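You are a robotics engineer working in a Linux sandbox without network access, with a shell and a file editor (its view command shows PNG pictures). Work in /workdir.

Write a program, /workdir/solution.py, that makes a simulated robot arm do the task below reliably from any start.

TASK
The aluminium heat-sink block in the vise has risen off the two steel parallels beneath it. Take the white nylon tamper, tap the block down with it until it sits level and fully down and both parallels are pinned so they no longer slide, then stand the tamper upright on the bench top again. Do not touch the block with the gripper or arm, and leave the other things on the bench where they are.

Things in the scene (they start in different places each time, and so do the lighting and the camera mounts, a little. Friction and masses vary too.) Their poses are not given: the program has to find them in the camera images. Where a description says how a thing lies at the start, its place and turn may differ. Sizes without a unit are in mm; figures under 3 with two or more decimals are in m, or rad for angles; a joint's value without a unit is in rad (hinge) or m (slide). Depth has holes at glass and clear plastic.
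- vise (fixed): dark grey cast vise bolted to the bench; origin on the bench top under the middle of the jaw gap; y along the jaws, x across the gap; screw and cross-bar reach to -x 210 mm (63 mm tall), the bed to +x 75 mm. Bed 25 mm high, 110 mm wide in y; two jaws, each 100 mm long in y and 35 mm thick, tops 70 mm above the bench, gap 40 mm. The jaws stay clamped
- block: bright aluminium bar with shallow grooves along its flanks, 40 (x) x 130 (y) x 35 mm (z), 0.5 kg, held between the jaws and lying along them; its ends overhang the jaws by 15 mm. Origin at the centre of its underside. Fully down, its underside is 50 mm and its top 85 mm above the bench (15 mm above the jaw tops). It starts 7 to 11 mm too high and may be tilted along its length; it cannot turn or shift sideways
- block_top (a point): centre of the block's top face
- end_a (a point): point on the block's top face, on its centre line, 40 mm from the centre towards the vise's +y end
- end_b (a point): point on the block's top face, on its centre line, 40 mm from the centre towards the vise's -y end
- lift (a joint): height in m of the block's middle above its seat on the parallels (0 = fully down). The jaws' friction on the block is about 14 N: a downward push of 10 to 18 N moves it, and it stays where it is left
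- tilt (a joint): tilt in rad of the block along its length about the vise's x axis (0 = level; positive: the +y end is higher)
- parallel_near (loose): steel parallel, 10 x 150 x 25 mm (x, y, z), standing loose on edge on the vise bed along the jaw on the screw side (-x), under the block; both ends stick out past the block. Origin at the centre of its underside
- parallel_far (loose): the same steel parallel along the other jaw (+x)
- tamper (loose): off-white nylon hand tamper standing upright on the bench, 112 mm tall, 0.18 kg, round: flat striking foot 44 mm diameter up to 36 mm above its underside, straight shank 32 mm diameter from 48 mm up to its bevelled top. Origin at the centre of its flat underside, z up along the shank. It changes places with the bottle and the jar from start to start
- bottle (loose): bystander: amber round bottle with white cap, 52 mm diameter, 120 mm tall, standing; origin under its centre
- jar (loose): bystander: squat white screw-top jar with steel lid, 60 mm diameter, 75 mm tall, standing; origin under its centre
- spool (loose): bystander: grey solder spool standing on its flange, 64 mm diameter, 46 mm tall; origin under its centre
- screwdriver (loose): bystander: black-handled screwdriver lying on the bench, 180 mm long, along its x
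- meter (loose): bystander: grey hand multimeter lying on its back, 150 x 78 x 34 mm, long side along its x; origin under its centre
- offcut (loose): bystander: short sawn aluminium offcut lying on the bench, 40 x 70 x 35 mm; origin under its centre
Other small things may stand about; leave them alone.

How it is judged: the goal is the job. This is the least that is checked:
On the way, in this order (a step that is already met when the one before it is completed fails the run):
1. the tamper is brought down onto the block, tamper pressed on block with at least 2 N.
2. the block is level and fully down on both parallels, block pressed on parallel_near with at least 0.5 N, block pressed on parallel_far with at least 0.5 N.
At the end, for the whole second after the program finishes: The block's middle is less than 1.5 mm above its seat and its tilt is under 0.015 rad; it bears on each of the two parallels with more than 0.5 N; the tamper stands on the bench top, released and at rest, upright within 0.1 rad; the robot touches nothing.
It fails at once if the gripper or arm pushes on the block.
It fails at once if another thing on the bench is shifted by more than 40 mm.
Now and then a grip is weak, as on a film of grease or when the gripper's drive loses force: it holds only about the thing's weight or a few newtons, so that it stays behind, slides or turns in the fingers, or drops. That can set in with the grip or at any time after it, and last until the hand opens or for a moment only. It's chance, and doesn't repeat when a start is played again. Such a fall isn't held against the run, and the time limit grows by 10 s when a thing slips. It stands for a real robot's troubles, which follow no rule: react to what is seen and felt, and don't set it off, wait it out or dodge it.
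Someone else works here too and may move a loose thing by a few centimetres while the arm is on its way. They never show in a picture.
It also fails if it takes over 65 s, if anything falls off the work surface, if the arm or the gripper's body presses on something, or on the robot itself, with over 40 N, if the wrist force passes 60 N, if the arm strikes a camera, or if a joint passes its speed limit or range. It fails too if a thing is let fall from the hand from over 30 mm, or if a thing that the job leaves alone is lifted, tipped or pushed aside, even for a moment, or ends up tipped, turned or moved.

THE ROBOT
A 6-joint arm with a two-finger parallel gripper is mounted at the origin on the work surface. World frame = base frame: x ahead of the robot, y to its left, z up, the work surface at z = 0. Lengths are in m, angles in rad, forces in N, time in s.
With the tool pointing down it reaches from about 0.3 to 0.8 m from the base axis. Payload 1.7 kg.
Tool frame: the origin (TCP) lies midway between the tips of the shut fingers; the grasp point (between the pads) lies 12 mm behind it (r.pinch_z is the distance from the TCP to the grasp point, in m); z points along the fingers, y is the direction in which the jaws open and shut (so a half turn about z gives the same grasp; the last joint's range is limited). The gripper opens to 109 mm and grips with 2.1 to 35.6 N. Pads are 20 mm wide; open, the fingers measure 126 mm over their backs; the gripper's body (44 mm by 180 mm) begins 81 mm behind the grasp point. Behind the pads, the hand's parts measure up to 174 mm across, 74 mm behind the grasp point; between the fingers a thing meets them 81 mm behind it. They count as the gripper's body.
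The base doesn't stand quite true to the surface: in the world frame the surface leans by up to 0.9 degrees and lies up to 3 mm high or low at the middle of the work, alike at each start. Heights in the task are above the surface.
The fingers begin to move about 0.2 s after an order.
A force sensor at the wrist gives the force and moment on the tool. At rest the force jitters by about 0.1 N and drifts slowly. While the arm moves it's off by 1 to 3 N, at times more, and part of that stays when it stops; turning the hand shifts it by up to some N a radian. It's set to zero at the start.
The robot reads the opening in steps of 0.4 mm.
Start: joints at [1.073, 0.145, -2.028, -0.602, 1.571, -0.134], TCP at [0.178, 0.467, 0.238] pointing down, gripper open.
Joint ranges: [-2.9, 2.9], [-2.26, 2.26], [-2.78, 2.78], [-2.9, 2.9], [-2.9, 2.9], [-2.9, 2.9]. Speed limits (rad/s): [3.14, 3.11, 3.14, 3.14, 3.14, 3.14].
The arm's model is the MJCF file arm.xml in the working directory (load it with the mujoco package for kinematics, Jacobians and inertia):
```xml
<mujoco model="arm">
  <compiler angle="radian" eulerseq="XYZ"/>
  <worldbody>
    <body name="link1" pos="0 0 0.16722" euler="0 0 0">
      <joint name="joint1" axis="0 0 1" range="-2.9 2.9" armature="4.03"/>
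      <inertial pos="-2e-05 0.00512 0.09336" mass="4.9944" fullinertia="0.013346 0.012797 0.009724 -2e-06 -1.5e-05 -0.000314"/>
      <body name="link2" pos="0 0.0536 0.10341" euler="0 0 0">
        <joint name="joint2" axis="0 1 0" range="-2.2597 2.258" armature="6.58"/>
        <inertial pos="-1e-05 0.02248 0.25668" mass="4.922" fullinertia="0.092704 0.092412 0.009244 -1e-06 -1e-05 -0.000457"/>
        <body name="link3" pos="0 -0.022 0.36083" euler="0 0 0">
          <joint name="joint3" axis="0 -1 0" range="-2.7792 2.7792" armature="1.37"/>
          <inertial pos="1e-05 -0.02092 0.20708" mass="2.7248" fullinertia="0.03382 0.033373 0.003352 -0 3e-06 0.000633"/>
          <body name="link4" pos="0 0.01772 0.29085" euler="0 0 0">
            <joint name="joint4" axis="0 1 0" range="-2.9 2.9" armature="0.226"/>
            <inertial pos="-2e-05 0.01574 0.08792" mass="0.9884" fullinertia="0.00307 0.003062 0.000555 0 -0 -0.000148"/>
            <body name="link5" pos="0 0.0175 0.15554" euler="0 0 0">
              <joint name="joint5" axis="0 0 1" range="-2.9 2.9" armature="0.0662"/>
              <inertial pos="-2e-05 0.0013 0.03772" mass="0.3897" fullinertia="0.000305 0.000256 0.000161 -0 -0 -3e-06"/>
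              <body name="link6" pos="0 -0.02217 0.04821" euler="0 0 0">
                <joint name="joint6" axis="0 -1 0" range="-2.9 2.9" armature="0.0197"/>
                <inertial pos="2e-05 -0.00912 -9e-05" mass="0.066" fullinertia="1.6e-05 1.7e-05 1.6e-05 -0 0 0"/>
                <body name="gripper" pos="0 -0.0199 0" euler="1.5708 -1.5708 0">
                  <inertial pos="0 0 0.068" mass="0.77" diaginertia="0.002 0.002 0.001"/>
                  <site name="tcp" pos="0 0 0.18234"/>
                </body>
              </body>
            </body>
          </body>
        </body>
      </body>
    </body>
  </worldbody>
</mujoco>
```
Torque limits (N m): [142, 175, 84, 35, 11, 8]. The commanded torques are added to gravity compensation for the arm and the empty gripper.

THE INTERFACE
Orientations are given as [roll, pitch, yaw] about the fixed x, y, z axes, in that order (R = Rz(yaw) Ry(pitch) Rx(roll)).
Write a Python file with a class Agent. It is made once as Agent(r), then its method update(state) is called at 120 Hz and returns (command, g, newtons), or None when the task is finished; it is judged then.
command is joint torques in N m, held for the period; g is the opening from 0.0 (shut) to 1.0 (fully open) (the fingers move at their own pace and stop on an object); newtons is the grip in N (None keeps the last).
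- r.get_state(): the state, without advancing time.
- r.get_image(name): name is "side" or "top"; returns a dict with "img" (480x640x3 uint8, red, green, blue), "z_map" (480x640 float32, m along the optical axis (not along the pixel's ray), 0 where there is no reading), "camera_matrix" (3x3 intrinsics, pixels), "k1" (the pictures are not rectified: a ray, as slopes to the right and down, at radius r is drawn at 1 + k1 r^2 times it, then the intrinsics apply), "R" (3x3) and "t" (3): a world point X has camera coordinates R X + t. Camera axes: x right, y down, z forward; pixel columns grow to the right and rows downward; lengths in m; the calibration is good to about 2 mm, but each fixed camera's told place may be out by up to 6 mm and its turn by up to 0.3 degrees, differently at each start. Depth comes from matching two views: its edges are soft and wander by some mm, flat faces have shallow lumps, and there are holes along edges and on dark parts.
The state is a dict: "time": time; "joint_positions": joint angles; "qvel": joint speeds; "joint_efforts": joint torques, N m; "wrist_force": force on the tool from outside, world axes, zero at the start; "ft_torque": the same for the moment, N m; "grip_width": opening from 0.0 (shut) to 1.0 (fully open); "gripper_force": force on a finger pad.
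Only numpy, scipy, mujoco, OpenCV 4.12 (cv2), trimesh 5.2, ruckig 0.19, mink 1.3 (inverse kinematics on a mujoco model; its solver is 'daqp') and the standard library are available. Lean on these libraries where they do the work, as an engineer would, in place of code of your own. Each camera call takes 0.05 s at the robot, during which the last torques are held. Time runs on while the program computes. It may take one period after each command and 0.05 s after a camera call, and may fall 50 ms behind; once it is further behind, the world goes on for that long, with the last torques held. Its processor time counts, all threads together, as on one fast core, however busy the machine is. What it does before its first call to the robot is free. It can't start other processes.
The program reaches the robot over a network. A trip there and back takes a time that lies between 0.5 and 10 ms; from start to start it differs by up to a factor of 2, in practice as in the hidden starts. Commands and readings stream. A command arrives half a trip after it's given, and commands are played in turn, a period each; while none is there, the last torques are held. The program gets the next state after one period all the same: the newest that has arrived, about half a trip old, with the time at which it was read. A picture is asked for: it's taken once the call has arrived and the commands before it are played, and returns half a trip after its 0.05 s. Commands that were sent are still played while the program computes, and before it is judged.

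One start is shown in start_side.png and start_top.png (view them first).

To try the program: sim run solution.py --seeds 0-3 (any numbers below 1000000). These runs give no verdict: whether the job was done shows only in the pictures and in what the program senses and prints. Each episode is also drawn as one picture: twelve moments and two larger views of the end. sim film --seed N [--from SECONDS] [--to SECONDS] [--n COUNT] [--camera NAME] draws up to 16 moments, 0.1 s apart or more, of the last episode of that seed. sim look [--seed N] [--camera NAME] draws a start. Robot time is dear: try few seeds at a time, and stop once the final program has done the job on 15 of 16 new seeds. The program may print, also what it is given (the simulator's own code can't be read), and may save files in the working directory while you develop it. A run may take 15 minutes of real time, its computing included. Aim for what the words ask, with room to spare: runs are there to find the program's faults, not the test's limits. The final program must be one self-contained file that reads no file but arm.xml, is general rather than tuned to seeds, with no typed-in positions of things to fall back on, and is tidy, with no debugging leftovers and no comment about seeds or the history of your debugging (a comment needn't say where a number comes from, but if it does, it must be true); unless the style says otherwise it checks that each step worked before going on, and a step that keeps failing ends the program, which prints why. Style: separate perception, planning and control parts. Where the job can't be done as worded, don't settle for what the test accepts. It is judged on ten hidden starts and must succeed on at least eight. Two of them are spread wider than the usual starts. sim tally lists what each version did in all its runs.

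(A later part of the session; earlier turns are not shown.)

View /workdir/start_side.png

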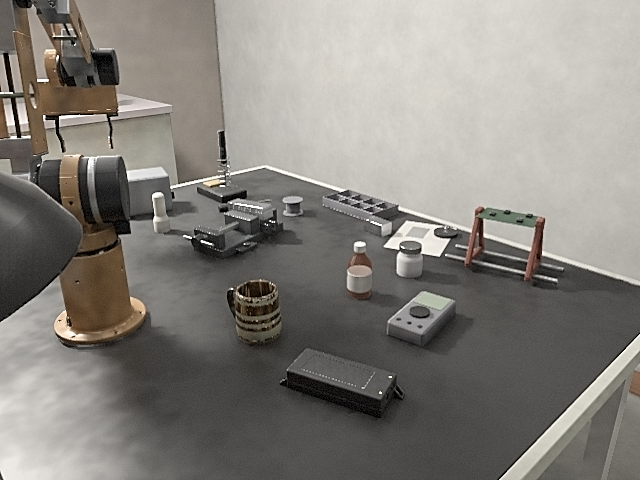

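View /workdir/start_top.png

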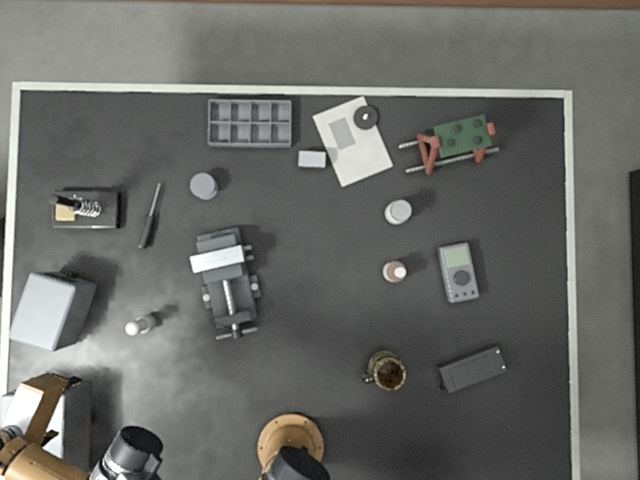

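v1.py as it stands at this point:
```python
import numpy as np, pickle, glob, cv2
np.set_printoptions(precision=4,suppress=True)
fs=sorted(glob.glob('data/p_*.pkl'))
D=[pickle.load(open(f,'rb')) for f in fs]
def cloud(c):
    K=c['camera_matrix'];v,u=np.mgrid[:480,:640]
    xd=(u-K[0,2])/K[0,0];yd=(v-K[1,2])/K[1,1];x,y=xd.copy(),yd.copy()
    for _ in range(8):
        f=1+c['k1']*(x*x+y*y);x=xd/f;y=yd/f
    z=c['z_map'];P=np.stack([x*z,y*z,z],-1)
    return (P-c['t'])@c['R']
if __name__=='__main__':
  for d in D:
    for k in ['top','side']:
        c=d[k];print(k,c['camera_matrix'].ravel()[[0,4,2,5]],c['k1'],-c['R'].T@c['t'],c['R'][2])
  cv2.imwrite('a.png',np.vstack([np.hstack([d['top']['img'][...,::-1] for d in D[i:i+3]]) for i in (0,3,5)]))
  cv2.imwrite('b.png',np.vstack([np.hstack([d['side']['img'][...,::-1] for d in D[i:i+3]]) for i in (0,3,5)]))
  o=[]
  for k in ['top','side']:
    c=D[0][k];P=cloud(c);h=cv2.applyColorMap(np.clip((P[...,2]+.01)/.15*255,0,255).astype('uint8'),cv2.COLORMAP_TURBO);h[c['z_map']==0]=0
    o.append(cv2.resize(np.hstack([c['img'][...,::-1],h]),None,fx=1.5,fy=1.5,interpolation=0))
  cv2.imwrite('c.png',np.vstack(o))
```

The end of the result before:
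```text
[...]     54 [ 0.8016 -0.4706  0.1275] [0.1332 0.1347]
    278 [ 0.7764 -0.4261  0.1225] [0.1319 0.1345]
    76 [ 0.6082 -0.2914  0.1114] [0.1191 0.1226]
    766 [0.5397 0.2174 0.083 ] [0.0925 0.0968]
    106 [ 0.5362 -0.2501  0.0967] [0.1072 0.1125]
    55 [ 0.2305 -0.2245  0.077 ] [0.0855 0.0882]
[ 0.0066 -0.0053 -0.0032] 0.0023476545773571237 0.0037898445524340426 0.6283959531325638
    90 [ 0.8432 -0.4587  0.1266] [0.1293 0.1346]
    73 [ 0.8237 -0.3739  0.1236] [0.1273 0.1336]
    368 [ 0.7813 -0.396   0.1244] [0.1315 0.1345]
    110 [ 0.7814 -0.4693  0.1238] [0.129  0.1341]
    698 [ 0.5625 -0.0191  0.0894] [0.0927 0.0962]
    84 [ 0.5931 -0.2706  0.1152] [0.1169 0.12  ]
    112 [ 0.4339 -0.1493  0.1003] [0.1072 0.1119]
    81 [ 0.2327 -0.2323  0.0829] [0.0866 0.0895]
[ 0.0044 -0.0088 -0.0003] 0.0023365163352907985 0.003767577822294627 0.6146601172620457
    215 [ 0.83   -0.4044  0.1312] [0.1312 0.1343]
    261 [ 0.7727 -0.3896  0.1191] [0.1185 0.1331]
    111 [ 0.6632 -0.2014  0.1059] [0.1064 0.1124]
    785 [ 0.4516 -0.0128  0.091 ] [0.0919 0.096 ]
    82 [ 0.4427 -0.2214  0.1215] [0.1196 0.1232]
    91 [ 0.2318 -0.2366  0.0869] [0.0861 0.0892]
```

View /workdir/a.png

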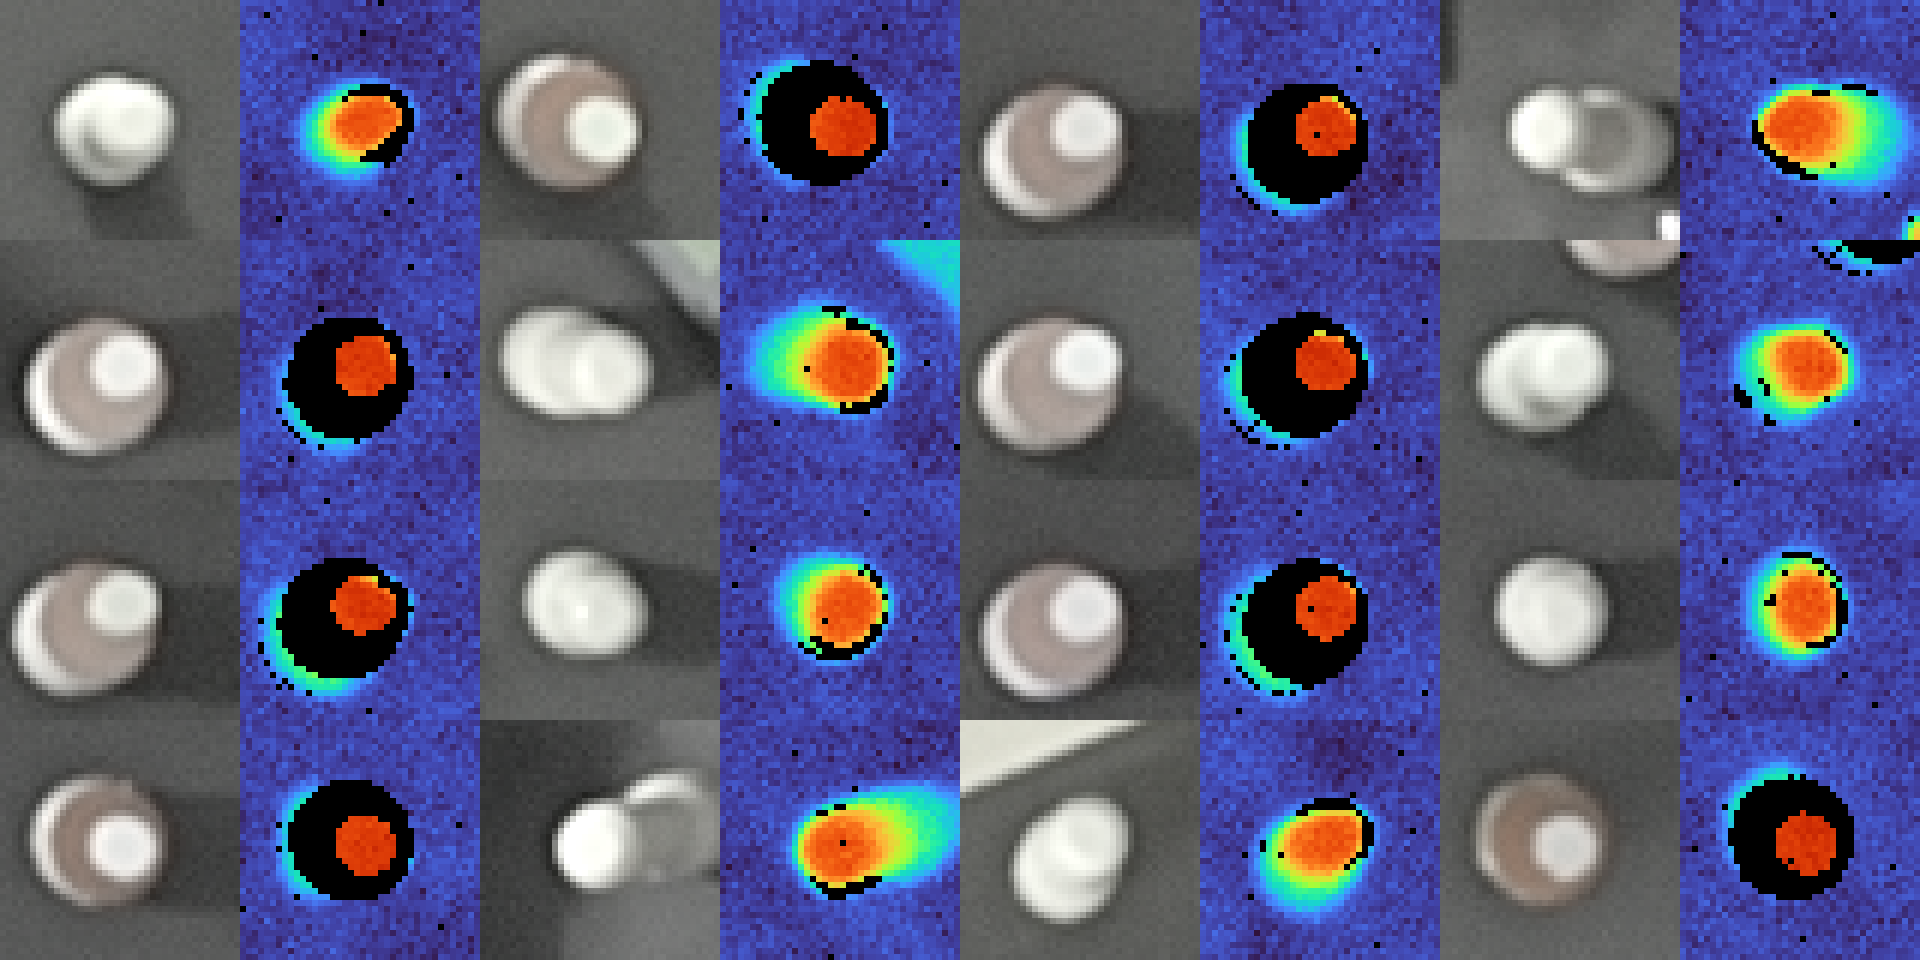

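```bash
cd /workdir; cat > probe2.py <<'E'
import numpy as np, pickle, time, mujoco
from scipy.spatial.transform import Rotation as Ro
class Agent:
    def __init__(s,r):
        s.r=r; s.m=mujoco.MjModel.from_xml_path('arm.xml'); s.d=mujoco.MjData(s.m); s.gen=s.main(); s.log=[]; s.im=[]; s.I=np.zeros(6); s.g=1.;s.N=20.
    def ik(s,p,yaw,q):
        R=Ro.from_euler('xyz',[np.pi,0,yaw]).as_matrix();q=q.copy()
        for _ in range(30):
            s.d.qpos[:]=q;mujoco.mj_forward(s.m,s.d);J=np.zeros((6,6));mujoco.mj_jacSite(s.m,s.d,J[:3],J[3:],0)
            e=np.r_[p-s.d.site_xpos[0],Ro.from_matrix(R@s.d.site_xmat[0].reshape(3,3).T).as_rotvec()]
            q+=np.clip(np.linalg.solve(J,e),-.3,.3)
        return q
    def ctl(s,q,v,a):
        st=s.st;s.d.qpos[:]=st['joint_positions'];s.d.qvel[:]=v;s.m.opt.gravity[:]=0;mujoco.mj_forward(s.m,s.d)
        e=q-st['joint_positions'];s.I+=e/120
        o=np.zeros(6);mujoco.mj_mulM(s.m,s.d,o,a+400*e+36*(v-st['qvel'])+1500*s.I);o+=s.d.qfrc_bias
        s.log.append(np.r_[st['time'],q,v,st['joint_positions'],st['qvel'],o,st['joint_efforts'],st['wrist_force'],st['ft_torque'],st['grip_width'],st['gripper_force'],s.g])
        return o
    def mv(s,q1,T,h=.5):
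        q0=s.q;t0=s.st['time']
        while s.st['time']-t0<T+h:
            u=min(1,(s.st['time']-t0)/T);D=q1-q0
            yield s.ctl(q0+D*(10*u**3-15*u**4+6*u**5),D*30*u*u*(1-u)**2/T,D*(60*u-180*u*u+120*u**3)/T/T)
        s.q=q1
    def snap(s):
        s.im.append({'st':s.st,'top':s.r.get_image('top'),'side':s.r.get_image('side')})
    def main(s):
        s.q=s.st['joint_positions'].copy();s.d.qpos[:]=s.q;mujoco.mj_forward(s.m,s.d);print(Ro.from_matrix(s.d.site_xmat[0].reshape(3,3)).as_euler('xyz'))
        y0=Ro.from_matrix(s.d.site_xmat[0].reshape(3,3)).as_euler('xyz')[2]
        s.snap()
        for p,y,T,g in [([.3,.35,.25],-.3,1.5,1),([.41,-.338,.2],-1.5,2.2,1),([.35,-.29,.16],-1.9,1,1),([.35,-.1,.16],-3,1.5,.6),([.35,0,.06],-1.2,2,0),([.35,0,.05],-1.2,1,0),([.35,0,.25],-1.2,1.5,1),([.65,0,.25],0,1.5,1)]:
            s.g=g
            q=s.ik(np.array(p),y0+y,s.q);print(q.round(2))
            yield from s.mv(q,T);s.snap()
        pickle.dump((np.array(s.log),s.im),open('data/move.pkl','wb'))
    def update(s,st):
        s.st=st;o=next(s.gen,None)
        return None if o is None else (o,s.g,s.N)
E
sim run probe2.py --seeds 0; python -c "import matplotlib; print(matplotlib.__version__)"
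cat > v3.py <<'E'
from v1 import *
L,im=pickle.load(open('data/move.pkl','rb'))
cv2.imwrite('a.png',np.vstack([np.hstack([d['top']['img'][...,::-1] for d in im[i:i+3]]) for i in (0,3,6)]))
cv2.imwrite('b.png',np.vstack([np.hstack([d['side']['img'][...,::-1] for d in im[i:i+3]]) for i in (0,3,6)]))
E
python v3.py
```

View /workdir/a.png

View /workdir/b.png

```text
seed 0: ran (17.62 s)
  peaks (forces smoothed over 0.04 s; joint_speed as a share of its limit): {'wrist_N': 1.44, 'joint_speed': 0.6}
  printed:
    [-3.14132462e+00  1.95429693e-03  1.20700814e+00]
    [ 0.72  0.02 -2.12 -0.57  1.57 -0.19]
    [-0.82  0.29 -2.   -0.72  1.57 -0.52]
    [-0.84  0.22 -2.31 -0.96  1.57 -0.15]
    [-0.46  0.   -2.58 -1.01  1.57  1.33]
    [-0.19  0.6  -2.76 -1.79  1.57 -0.2 ]
    [-0.19  0.67 -2.77 -1.87  1.57 -0.2 ]
    [-0.19 -0.33 -2.39 -0.49  1.57 -0.2 ]
    [-0.1   0.5  -1.46 -0.4   1.57 -1.31]
seed 0 drawn, picture: /workdir/pics/film_9_0.png
1 run
Traceback (most recent call last):
  File "<string>", line 1, in <module>
    import matplotlib; print(matplotlib.__version__)
    ^^^^^^^^^^^^^^^^^
ModuleNotFoundError: No module named 'matplotlib'
```

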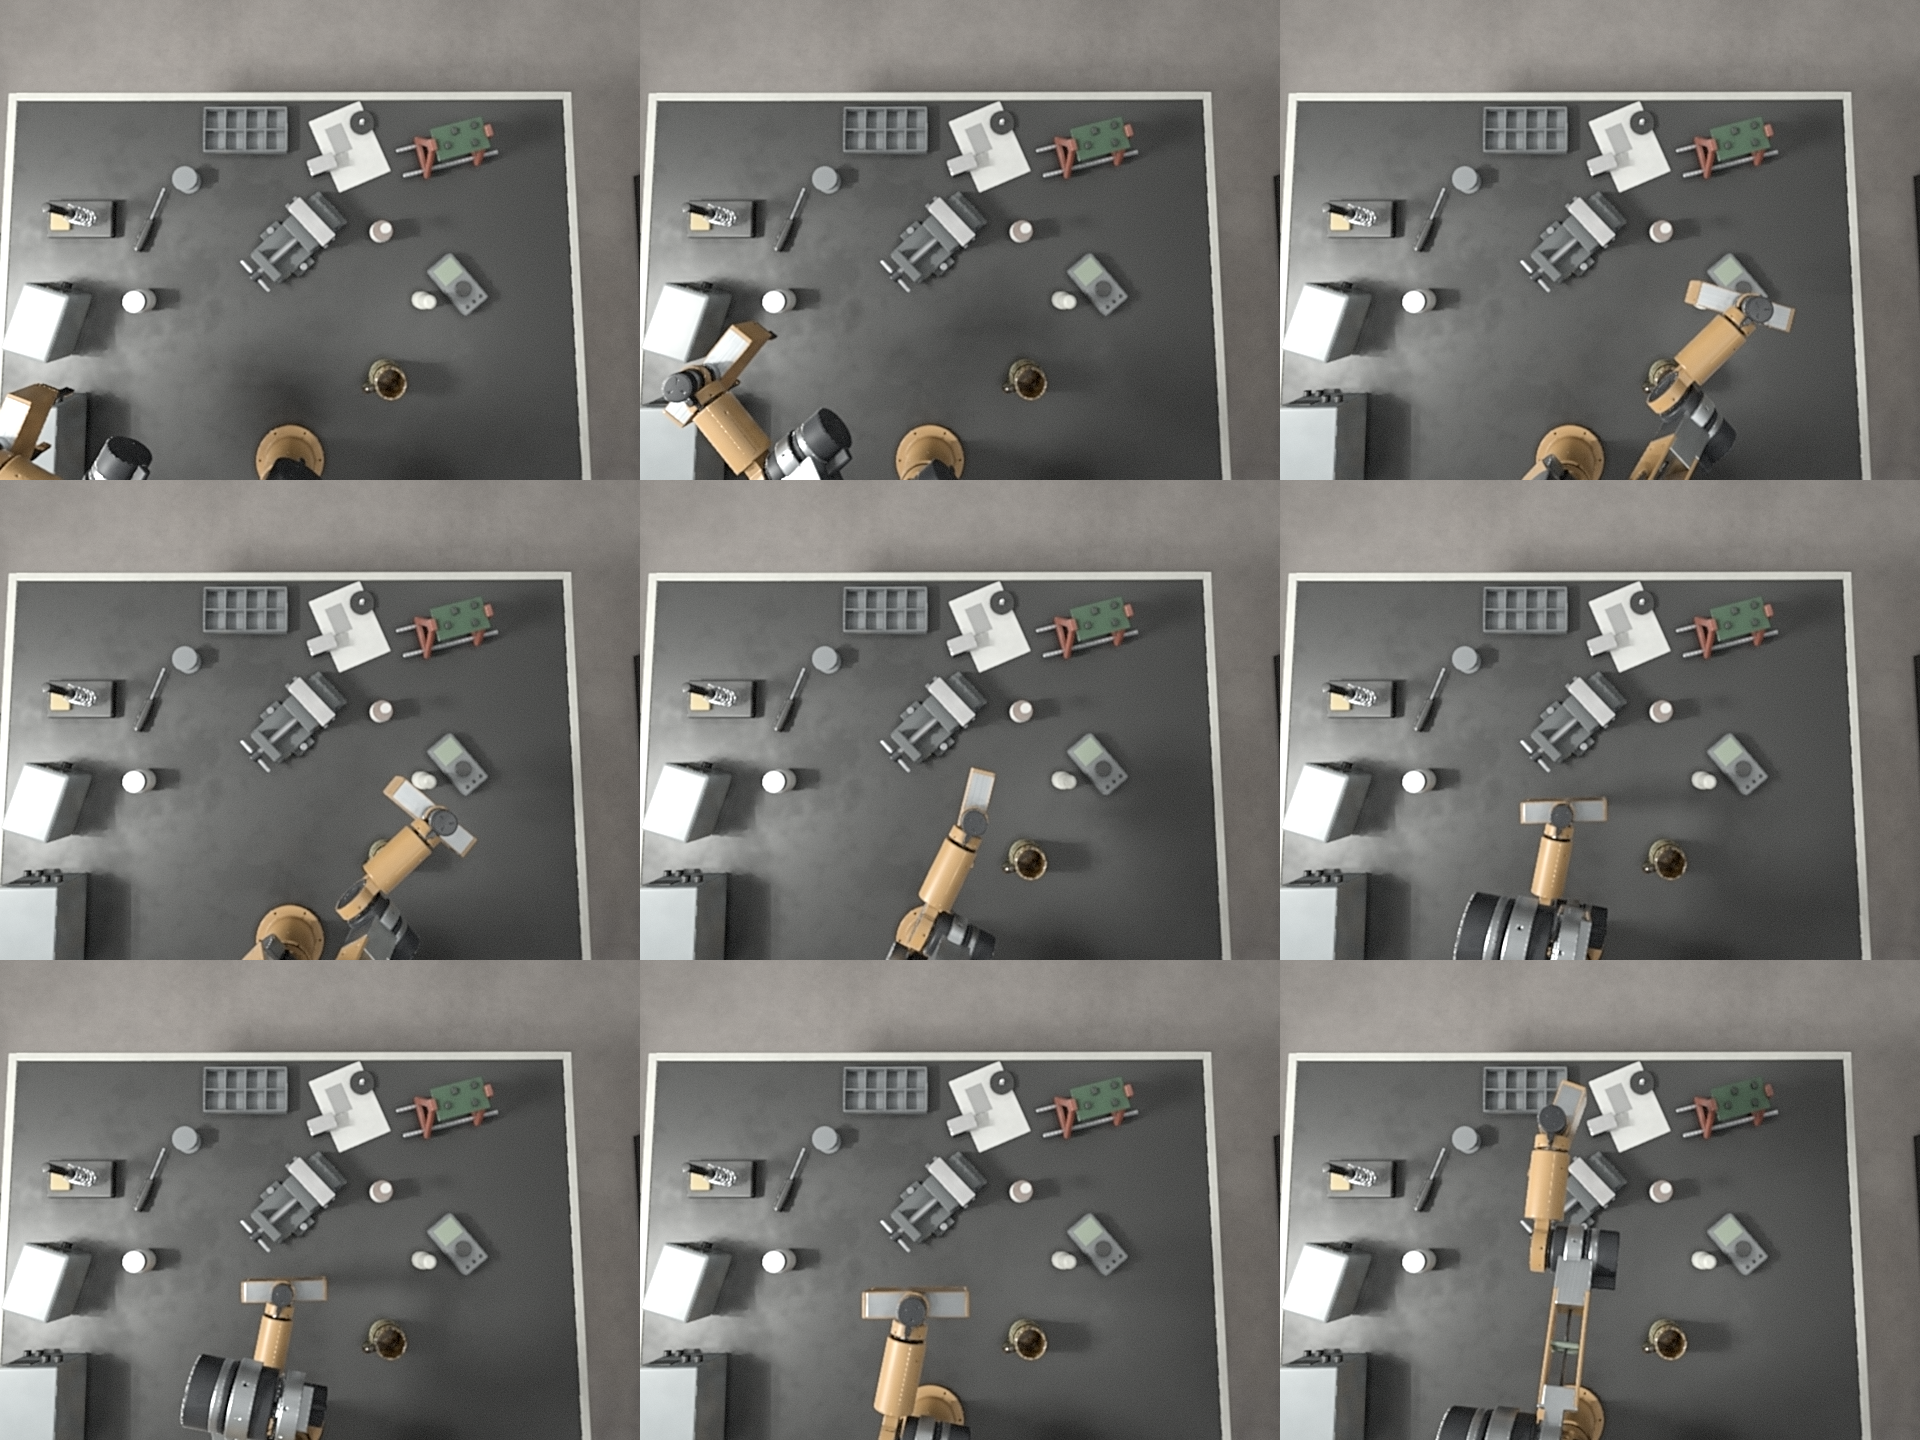

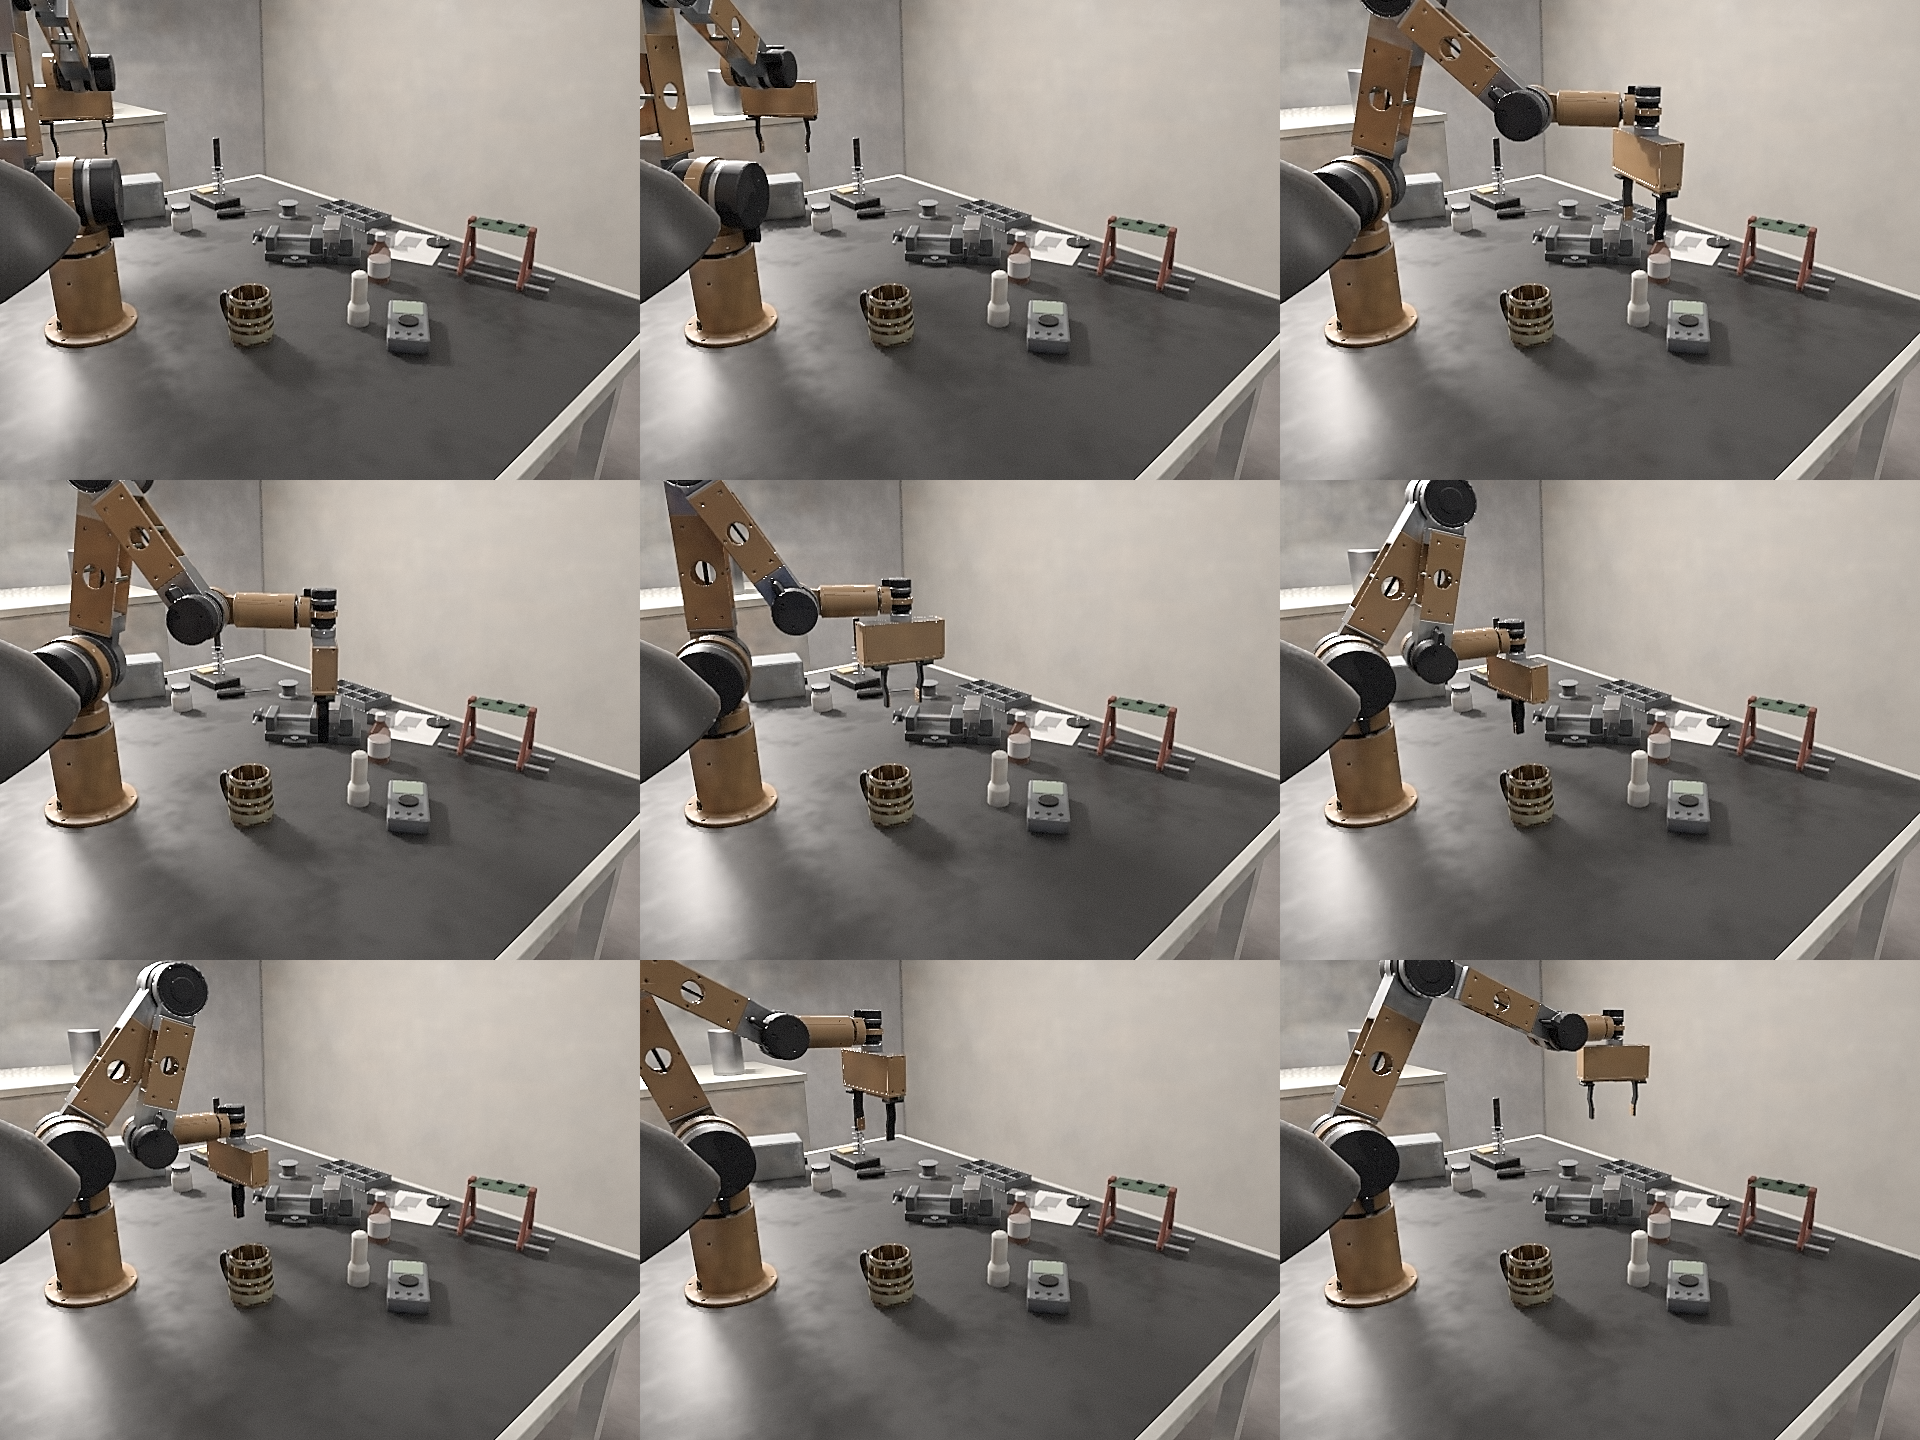

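```bash
cd /workdir; cat > plot.py <<'E'
import numpy as np, cv2
def plot(t,panels,fn='a.png',W=1800,H=200):
    out=[];cols=[(200,0,0),(0,150,0),(0,0,220),(0,160,200),(180,0,180),(90,90,90)]
    for name,Y in panels:
        Y=np.asarray(Y,float).reshape(len(t),-1);im=np.full((H,W,3),255,'uint8');lo,hi=np.nanmin(Y),np.nanmax(Y)+1e-9
        X=60+(t-t[0])/(t[-1]-t[0])*(W-70)
        for s in range(int(np.ceil(t[0])),int(t[-1])+1):
            x=int(60+(s-t[0])/(t[-1]-t[0])*(W-70));cv2.line(im,(x,0),(x,H),(225,)*3);cv2.putText(im,str(s),(x,H-2),0,.35,0)
        for v in np.linspace(lo,hi,5):
            y=int(H-12-(v-lo)/(hi-lo)*(H-24));cv2.line(im,(60,y),(W,y),(225,)*3);cv2.putText(im,'%.4g'%v,(0,y+3),0,.35,0)
        for j in range(Y.shape[1]):
            cv2.polylines(im,[np.c_[X,H-12-(Y[:,j]-lo)/(hi-lo)*(H-24)].astype('int32')],False,cols[j%6],1)
        cv2.putText(im,name,(70,14),0,.5,0);out.append(im)
    cv2.imwrite(fn,np.vstack(out))
E
cat > v4.py <<'E'
from v1 import *
from plot import plot
import mujoco
L,im=pickle.load(open('data/move.pkl','rb'))
t=L[:,0];qr,vr,q,v,u,ef,F,T=L[:,1:7],L[:,7:13],L[:,13:19],L[:,19:25],L[:,25:31],L[:,31:37],L[:,37:40],L[:,40:43]
m=mujoco.MjModel.from_xml_path('arm.xml');d=mujoco.MjData(m);m.opt.gravity[:]=0
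from scipy.ndimage import gaussian_filter1d as gf
a=np.gradient(gf(v,3,axis=0),axis=0)*120;res=[]
for i in range(len(t)):
    d.qpos[:]=q[i];d.qvel[:]=v[i];d.qacc[:]=a[i];mujoco.mj_inverse(m,d);res.append(d.qfrc_inverse.copy())
res=gf(np.roll(u,1,0),3,axis=0)-np.array(res)
for j in range(6):
    k=abs(v[:,j])>.02
    if k.sum()>10:
        A=np.c_[np.sign(v[k,j]),v[k,j],np.ones(k.sum()),a[k,j]];p=np.linalg.lstsq(A,res[k,j],rcond=None)[0];print(j,p,(res[k,j]-A@p).std())
print(np.unique(np.diff(t).round(4),return_counts=True))
plot(t,[('err',qr-q),('v',v),('res',res[:,:3]),('res',res[:,3:]),('F',F),('T',T),('g',L[:,[43,45]])])
o=[]
for s in im[1:]:
    d.qpos[:]=s['st']['joint_positions'];mujoco.mj_forward(m,d);c=s['top'];P=cloud(c)
    Q=(P-d.site_xpos[0])@d.site_xmat[0].reshape(3,3);k=(c['z_map']>0)&(abs(Q[...,0])<.12)&(abs(Q[...,1])<.12)&(Q[...,2]<-.05)
    I=np.zeros((480,480,3),'uint8');Qk=Q[k];col=cv2.applyColorMap(np.clip((-Qk[:,2]-.08)/.2*255,0,255).astype('uint8'),cv2.COLORMAP_TURBO)[:,0]
    for p,cc in zip(Qk,col): cv2.circle(I,(int(240+p[0]*2000),int(240+p[1]*2000)),2,cc.tolist(),-1)
    cv2.line(I,(240,0),(240,480),(255,)*3);cv2.line(I,(0,240),(480,240),(255,)*3);o.append(I)
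    cap=Qk[np.hypot(Qk[:,0],Qk[:,1])<.012];b=Qk[(abs(Qk[:,0])<.012)&(abs(abs(Qk[:,1])-.065)<.012)]
    cp=Qk[(abs(Qk[:,2]-np.median(cap[:,2]))<.006)&(np.hypot(Qk[:,0],Qk[:,1])<.04)]
    print(np.median(cap[:,2]),np.median(b[:,2]),cp.mean(0),len(cp),(cp.mean(0)*[1,1,0])@d.site_xmat[0].reshape(3,3).T)
cv2.imwrite('b.png',np.vstack([np.hstack(o[:4]),np.hstack(o[4:])]))
E
python v4.py
```

View /workdir/a.png

View /workdir/b.png

```text
0 [ 5.1573  5.1633 -0.0129 -0.0375] 0.07283078896227511
1 [ 8.5466  5.5137  0.0567 -0.1322] 0.2811050795886397
2 [ 4.1509  2.3358  0.0584 -0.0575] 0.1875266499508108
3 [ 2.3322  0.7767 -0.001   0.001 ] 0.010814153483420966
5 [0.5985 0.2721 0.0008 0.0028] 0.00438286204409941
(array([0.0083, 0.0084, 0.1167, 0.125 ]), array([1219,  608,    3,    5]))
-0.27043169659510713 -0.18645017622158025 [-0.0008  0.0085 -0.2701] 707 [ 0.0062 -0.0059 -0.    ]
-0.2698092412535129 -0.18617252441984056 [ 0.0003 -0.0062 -0.2689] 582 [ 0.0021  0.0058 -0.    ]
-0.26976989947397956 -0.1854090140425255 [-0.0026 -0.0073 -0.2689] 508 [ 0.0027  0.0072 -0.    ]
-0.2708230763741742 -0.22940689368983078 [-0.0044 -0.0034 -0.27  ] 500 [0.0043 0.0035 0.    ]
-0.27063742973659305 -0.1862601700112095 [ 0.0044 -0.0013 -0.2699] 396 [0.0044 0.0014 0.    ]
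-0.27137301947427067 -0.1866526970543689 [ 0.0051 -0.0002 -0.2705] 391 [0.0051 0.0003 0.    ]
-0.2702364311892704 -0.18585949778693003 [ 0.0044 -0.0001 -0.2695] 660 [ 0.0044  0.0001 -0.    ]
-0.26966079198217285 -0.22845260053825805 [-0.0011  0.0015 -0.2692] 595 [ 0.001  -0.0015  0.    ]
```

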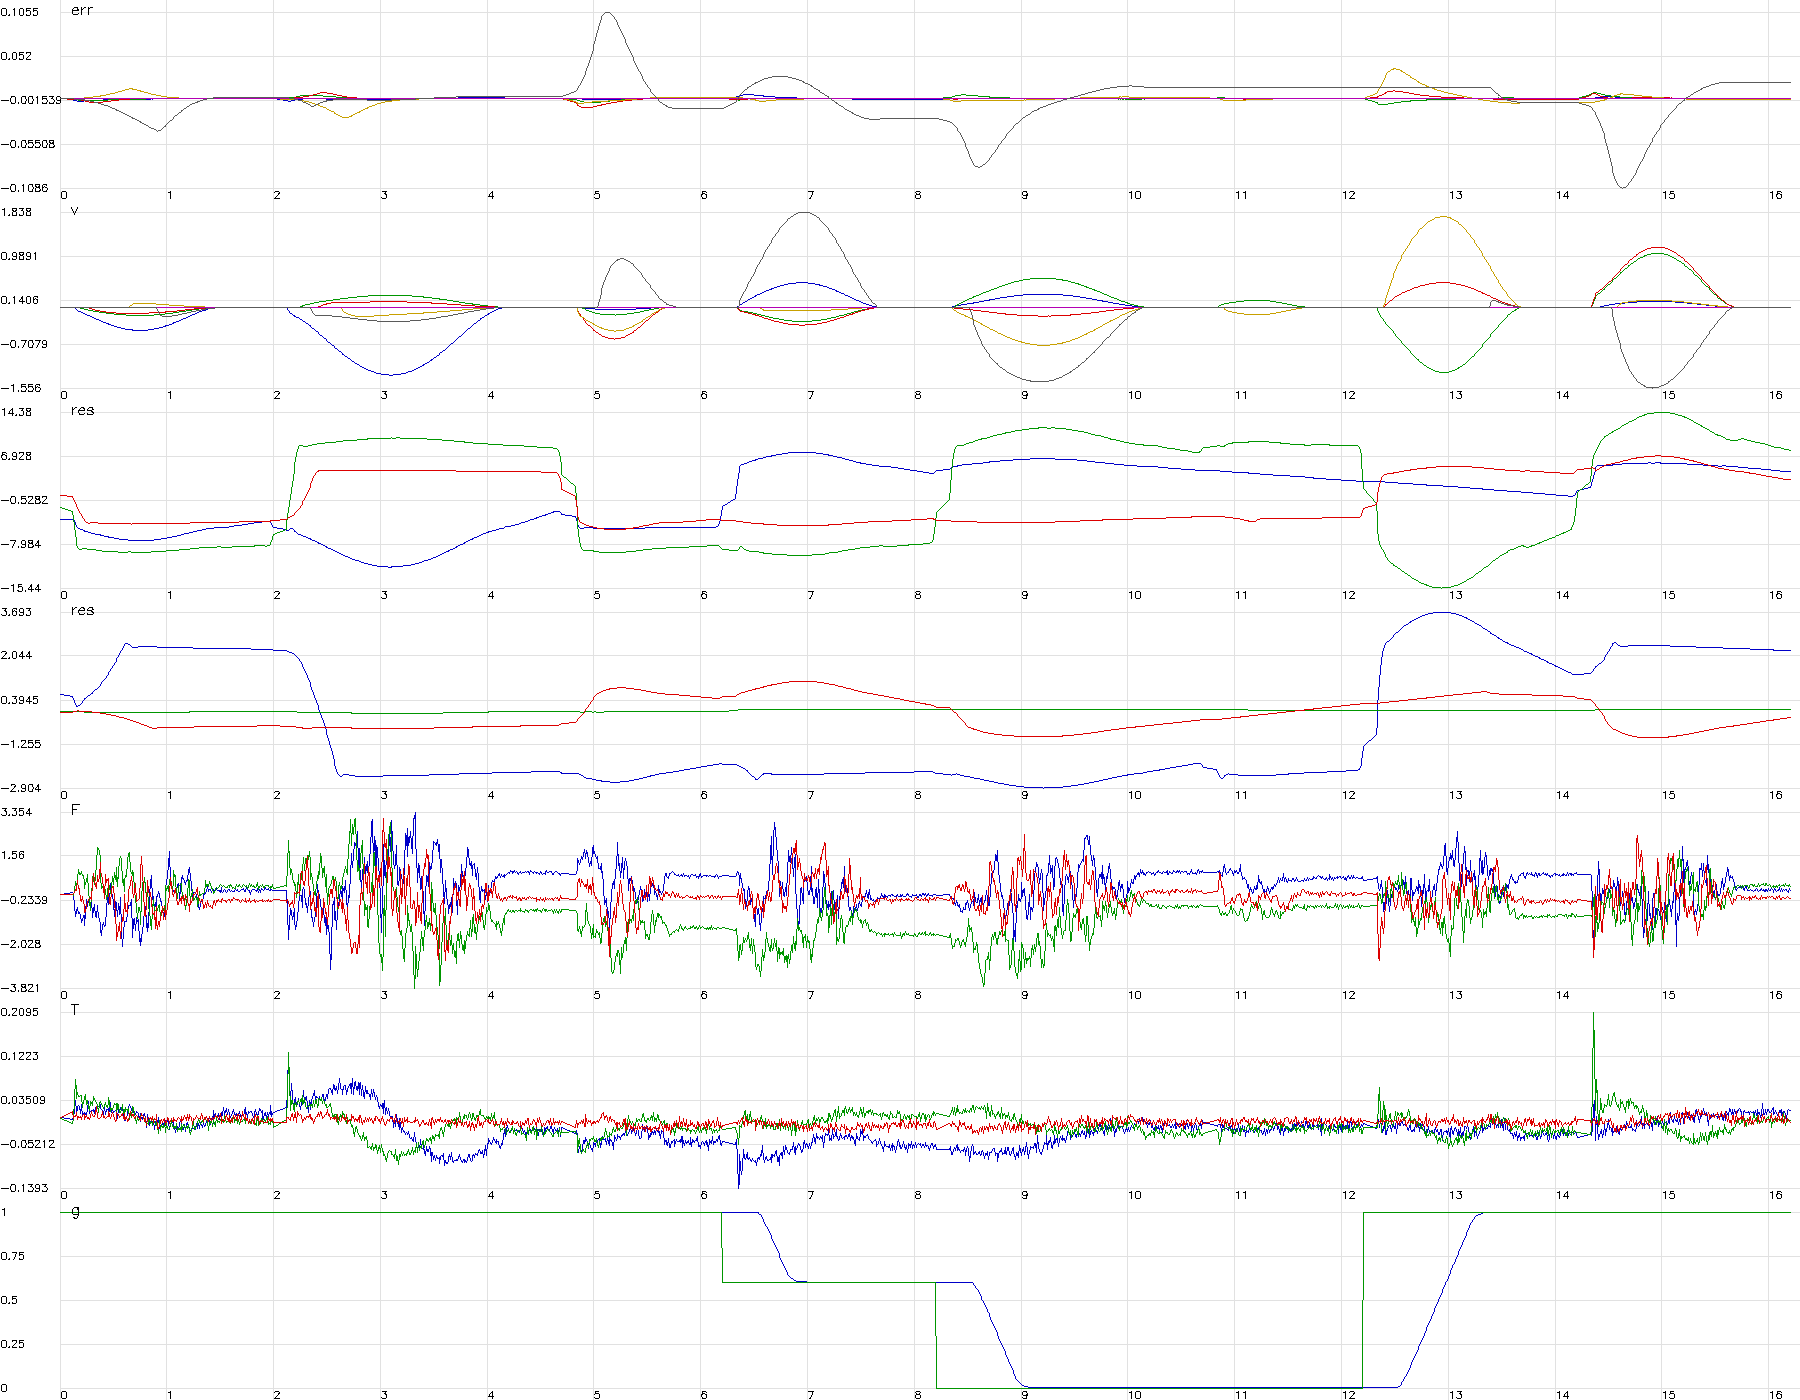

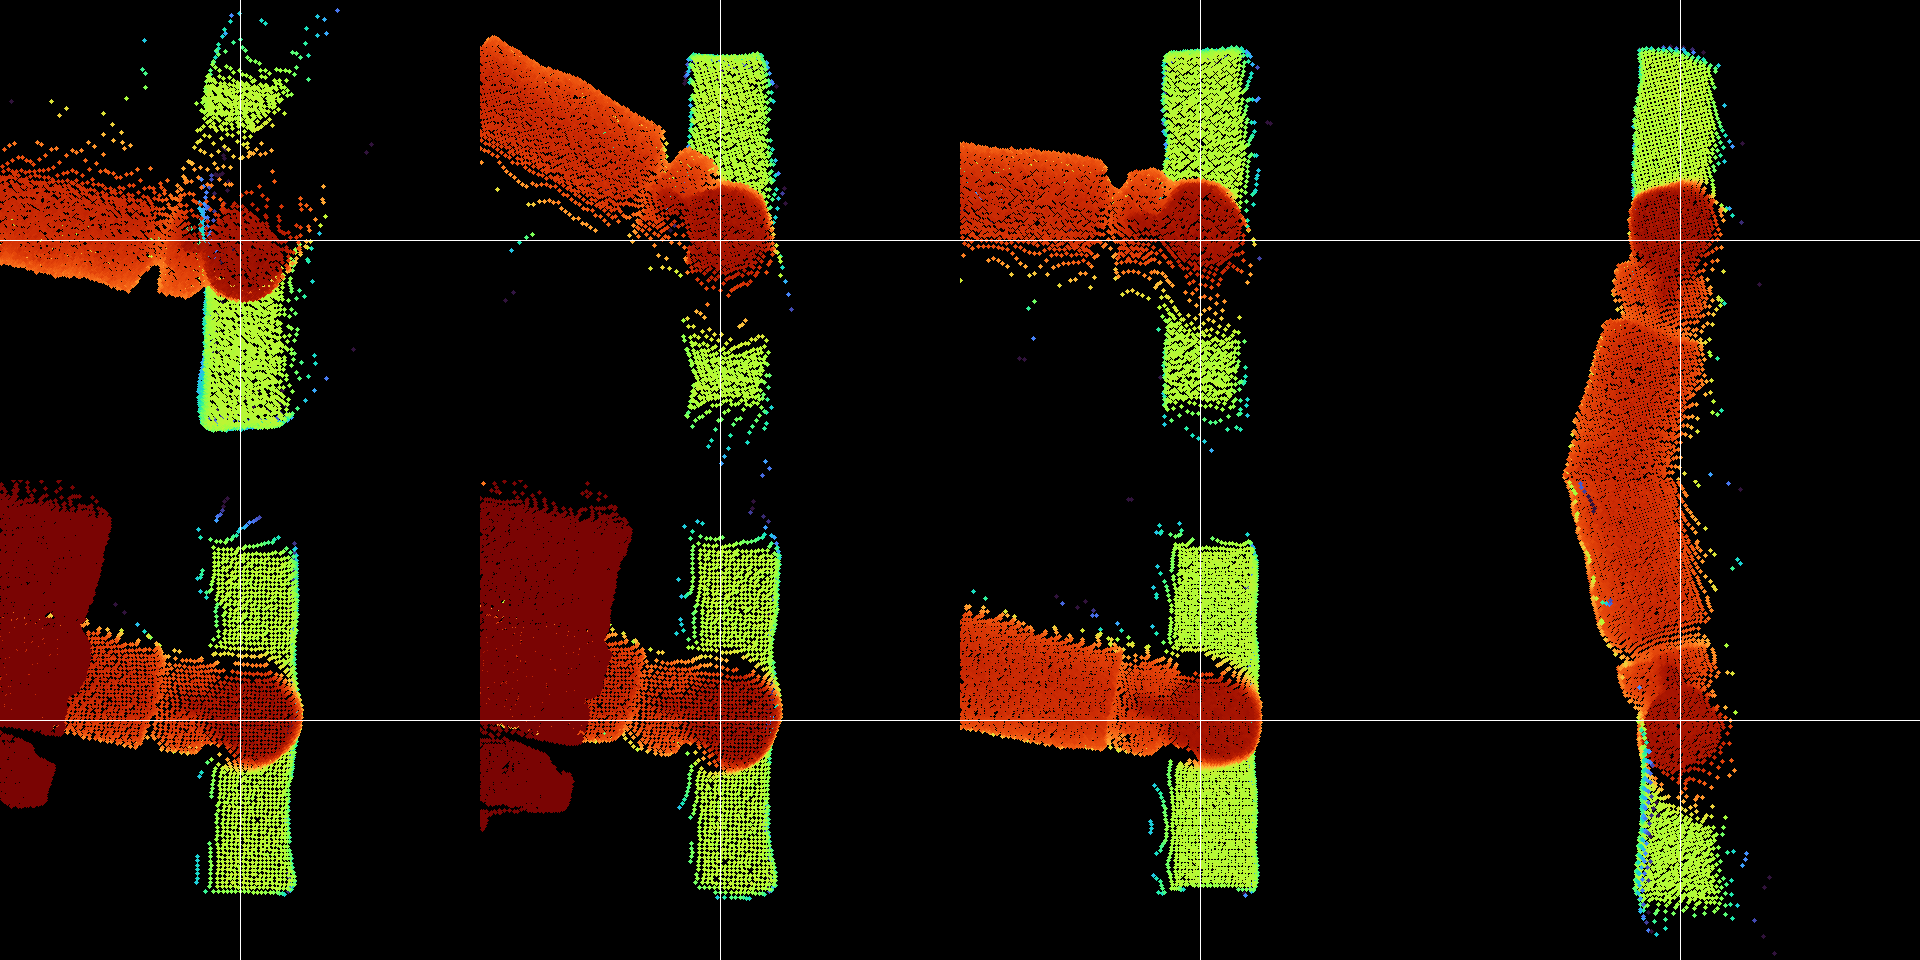

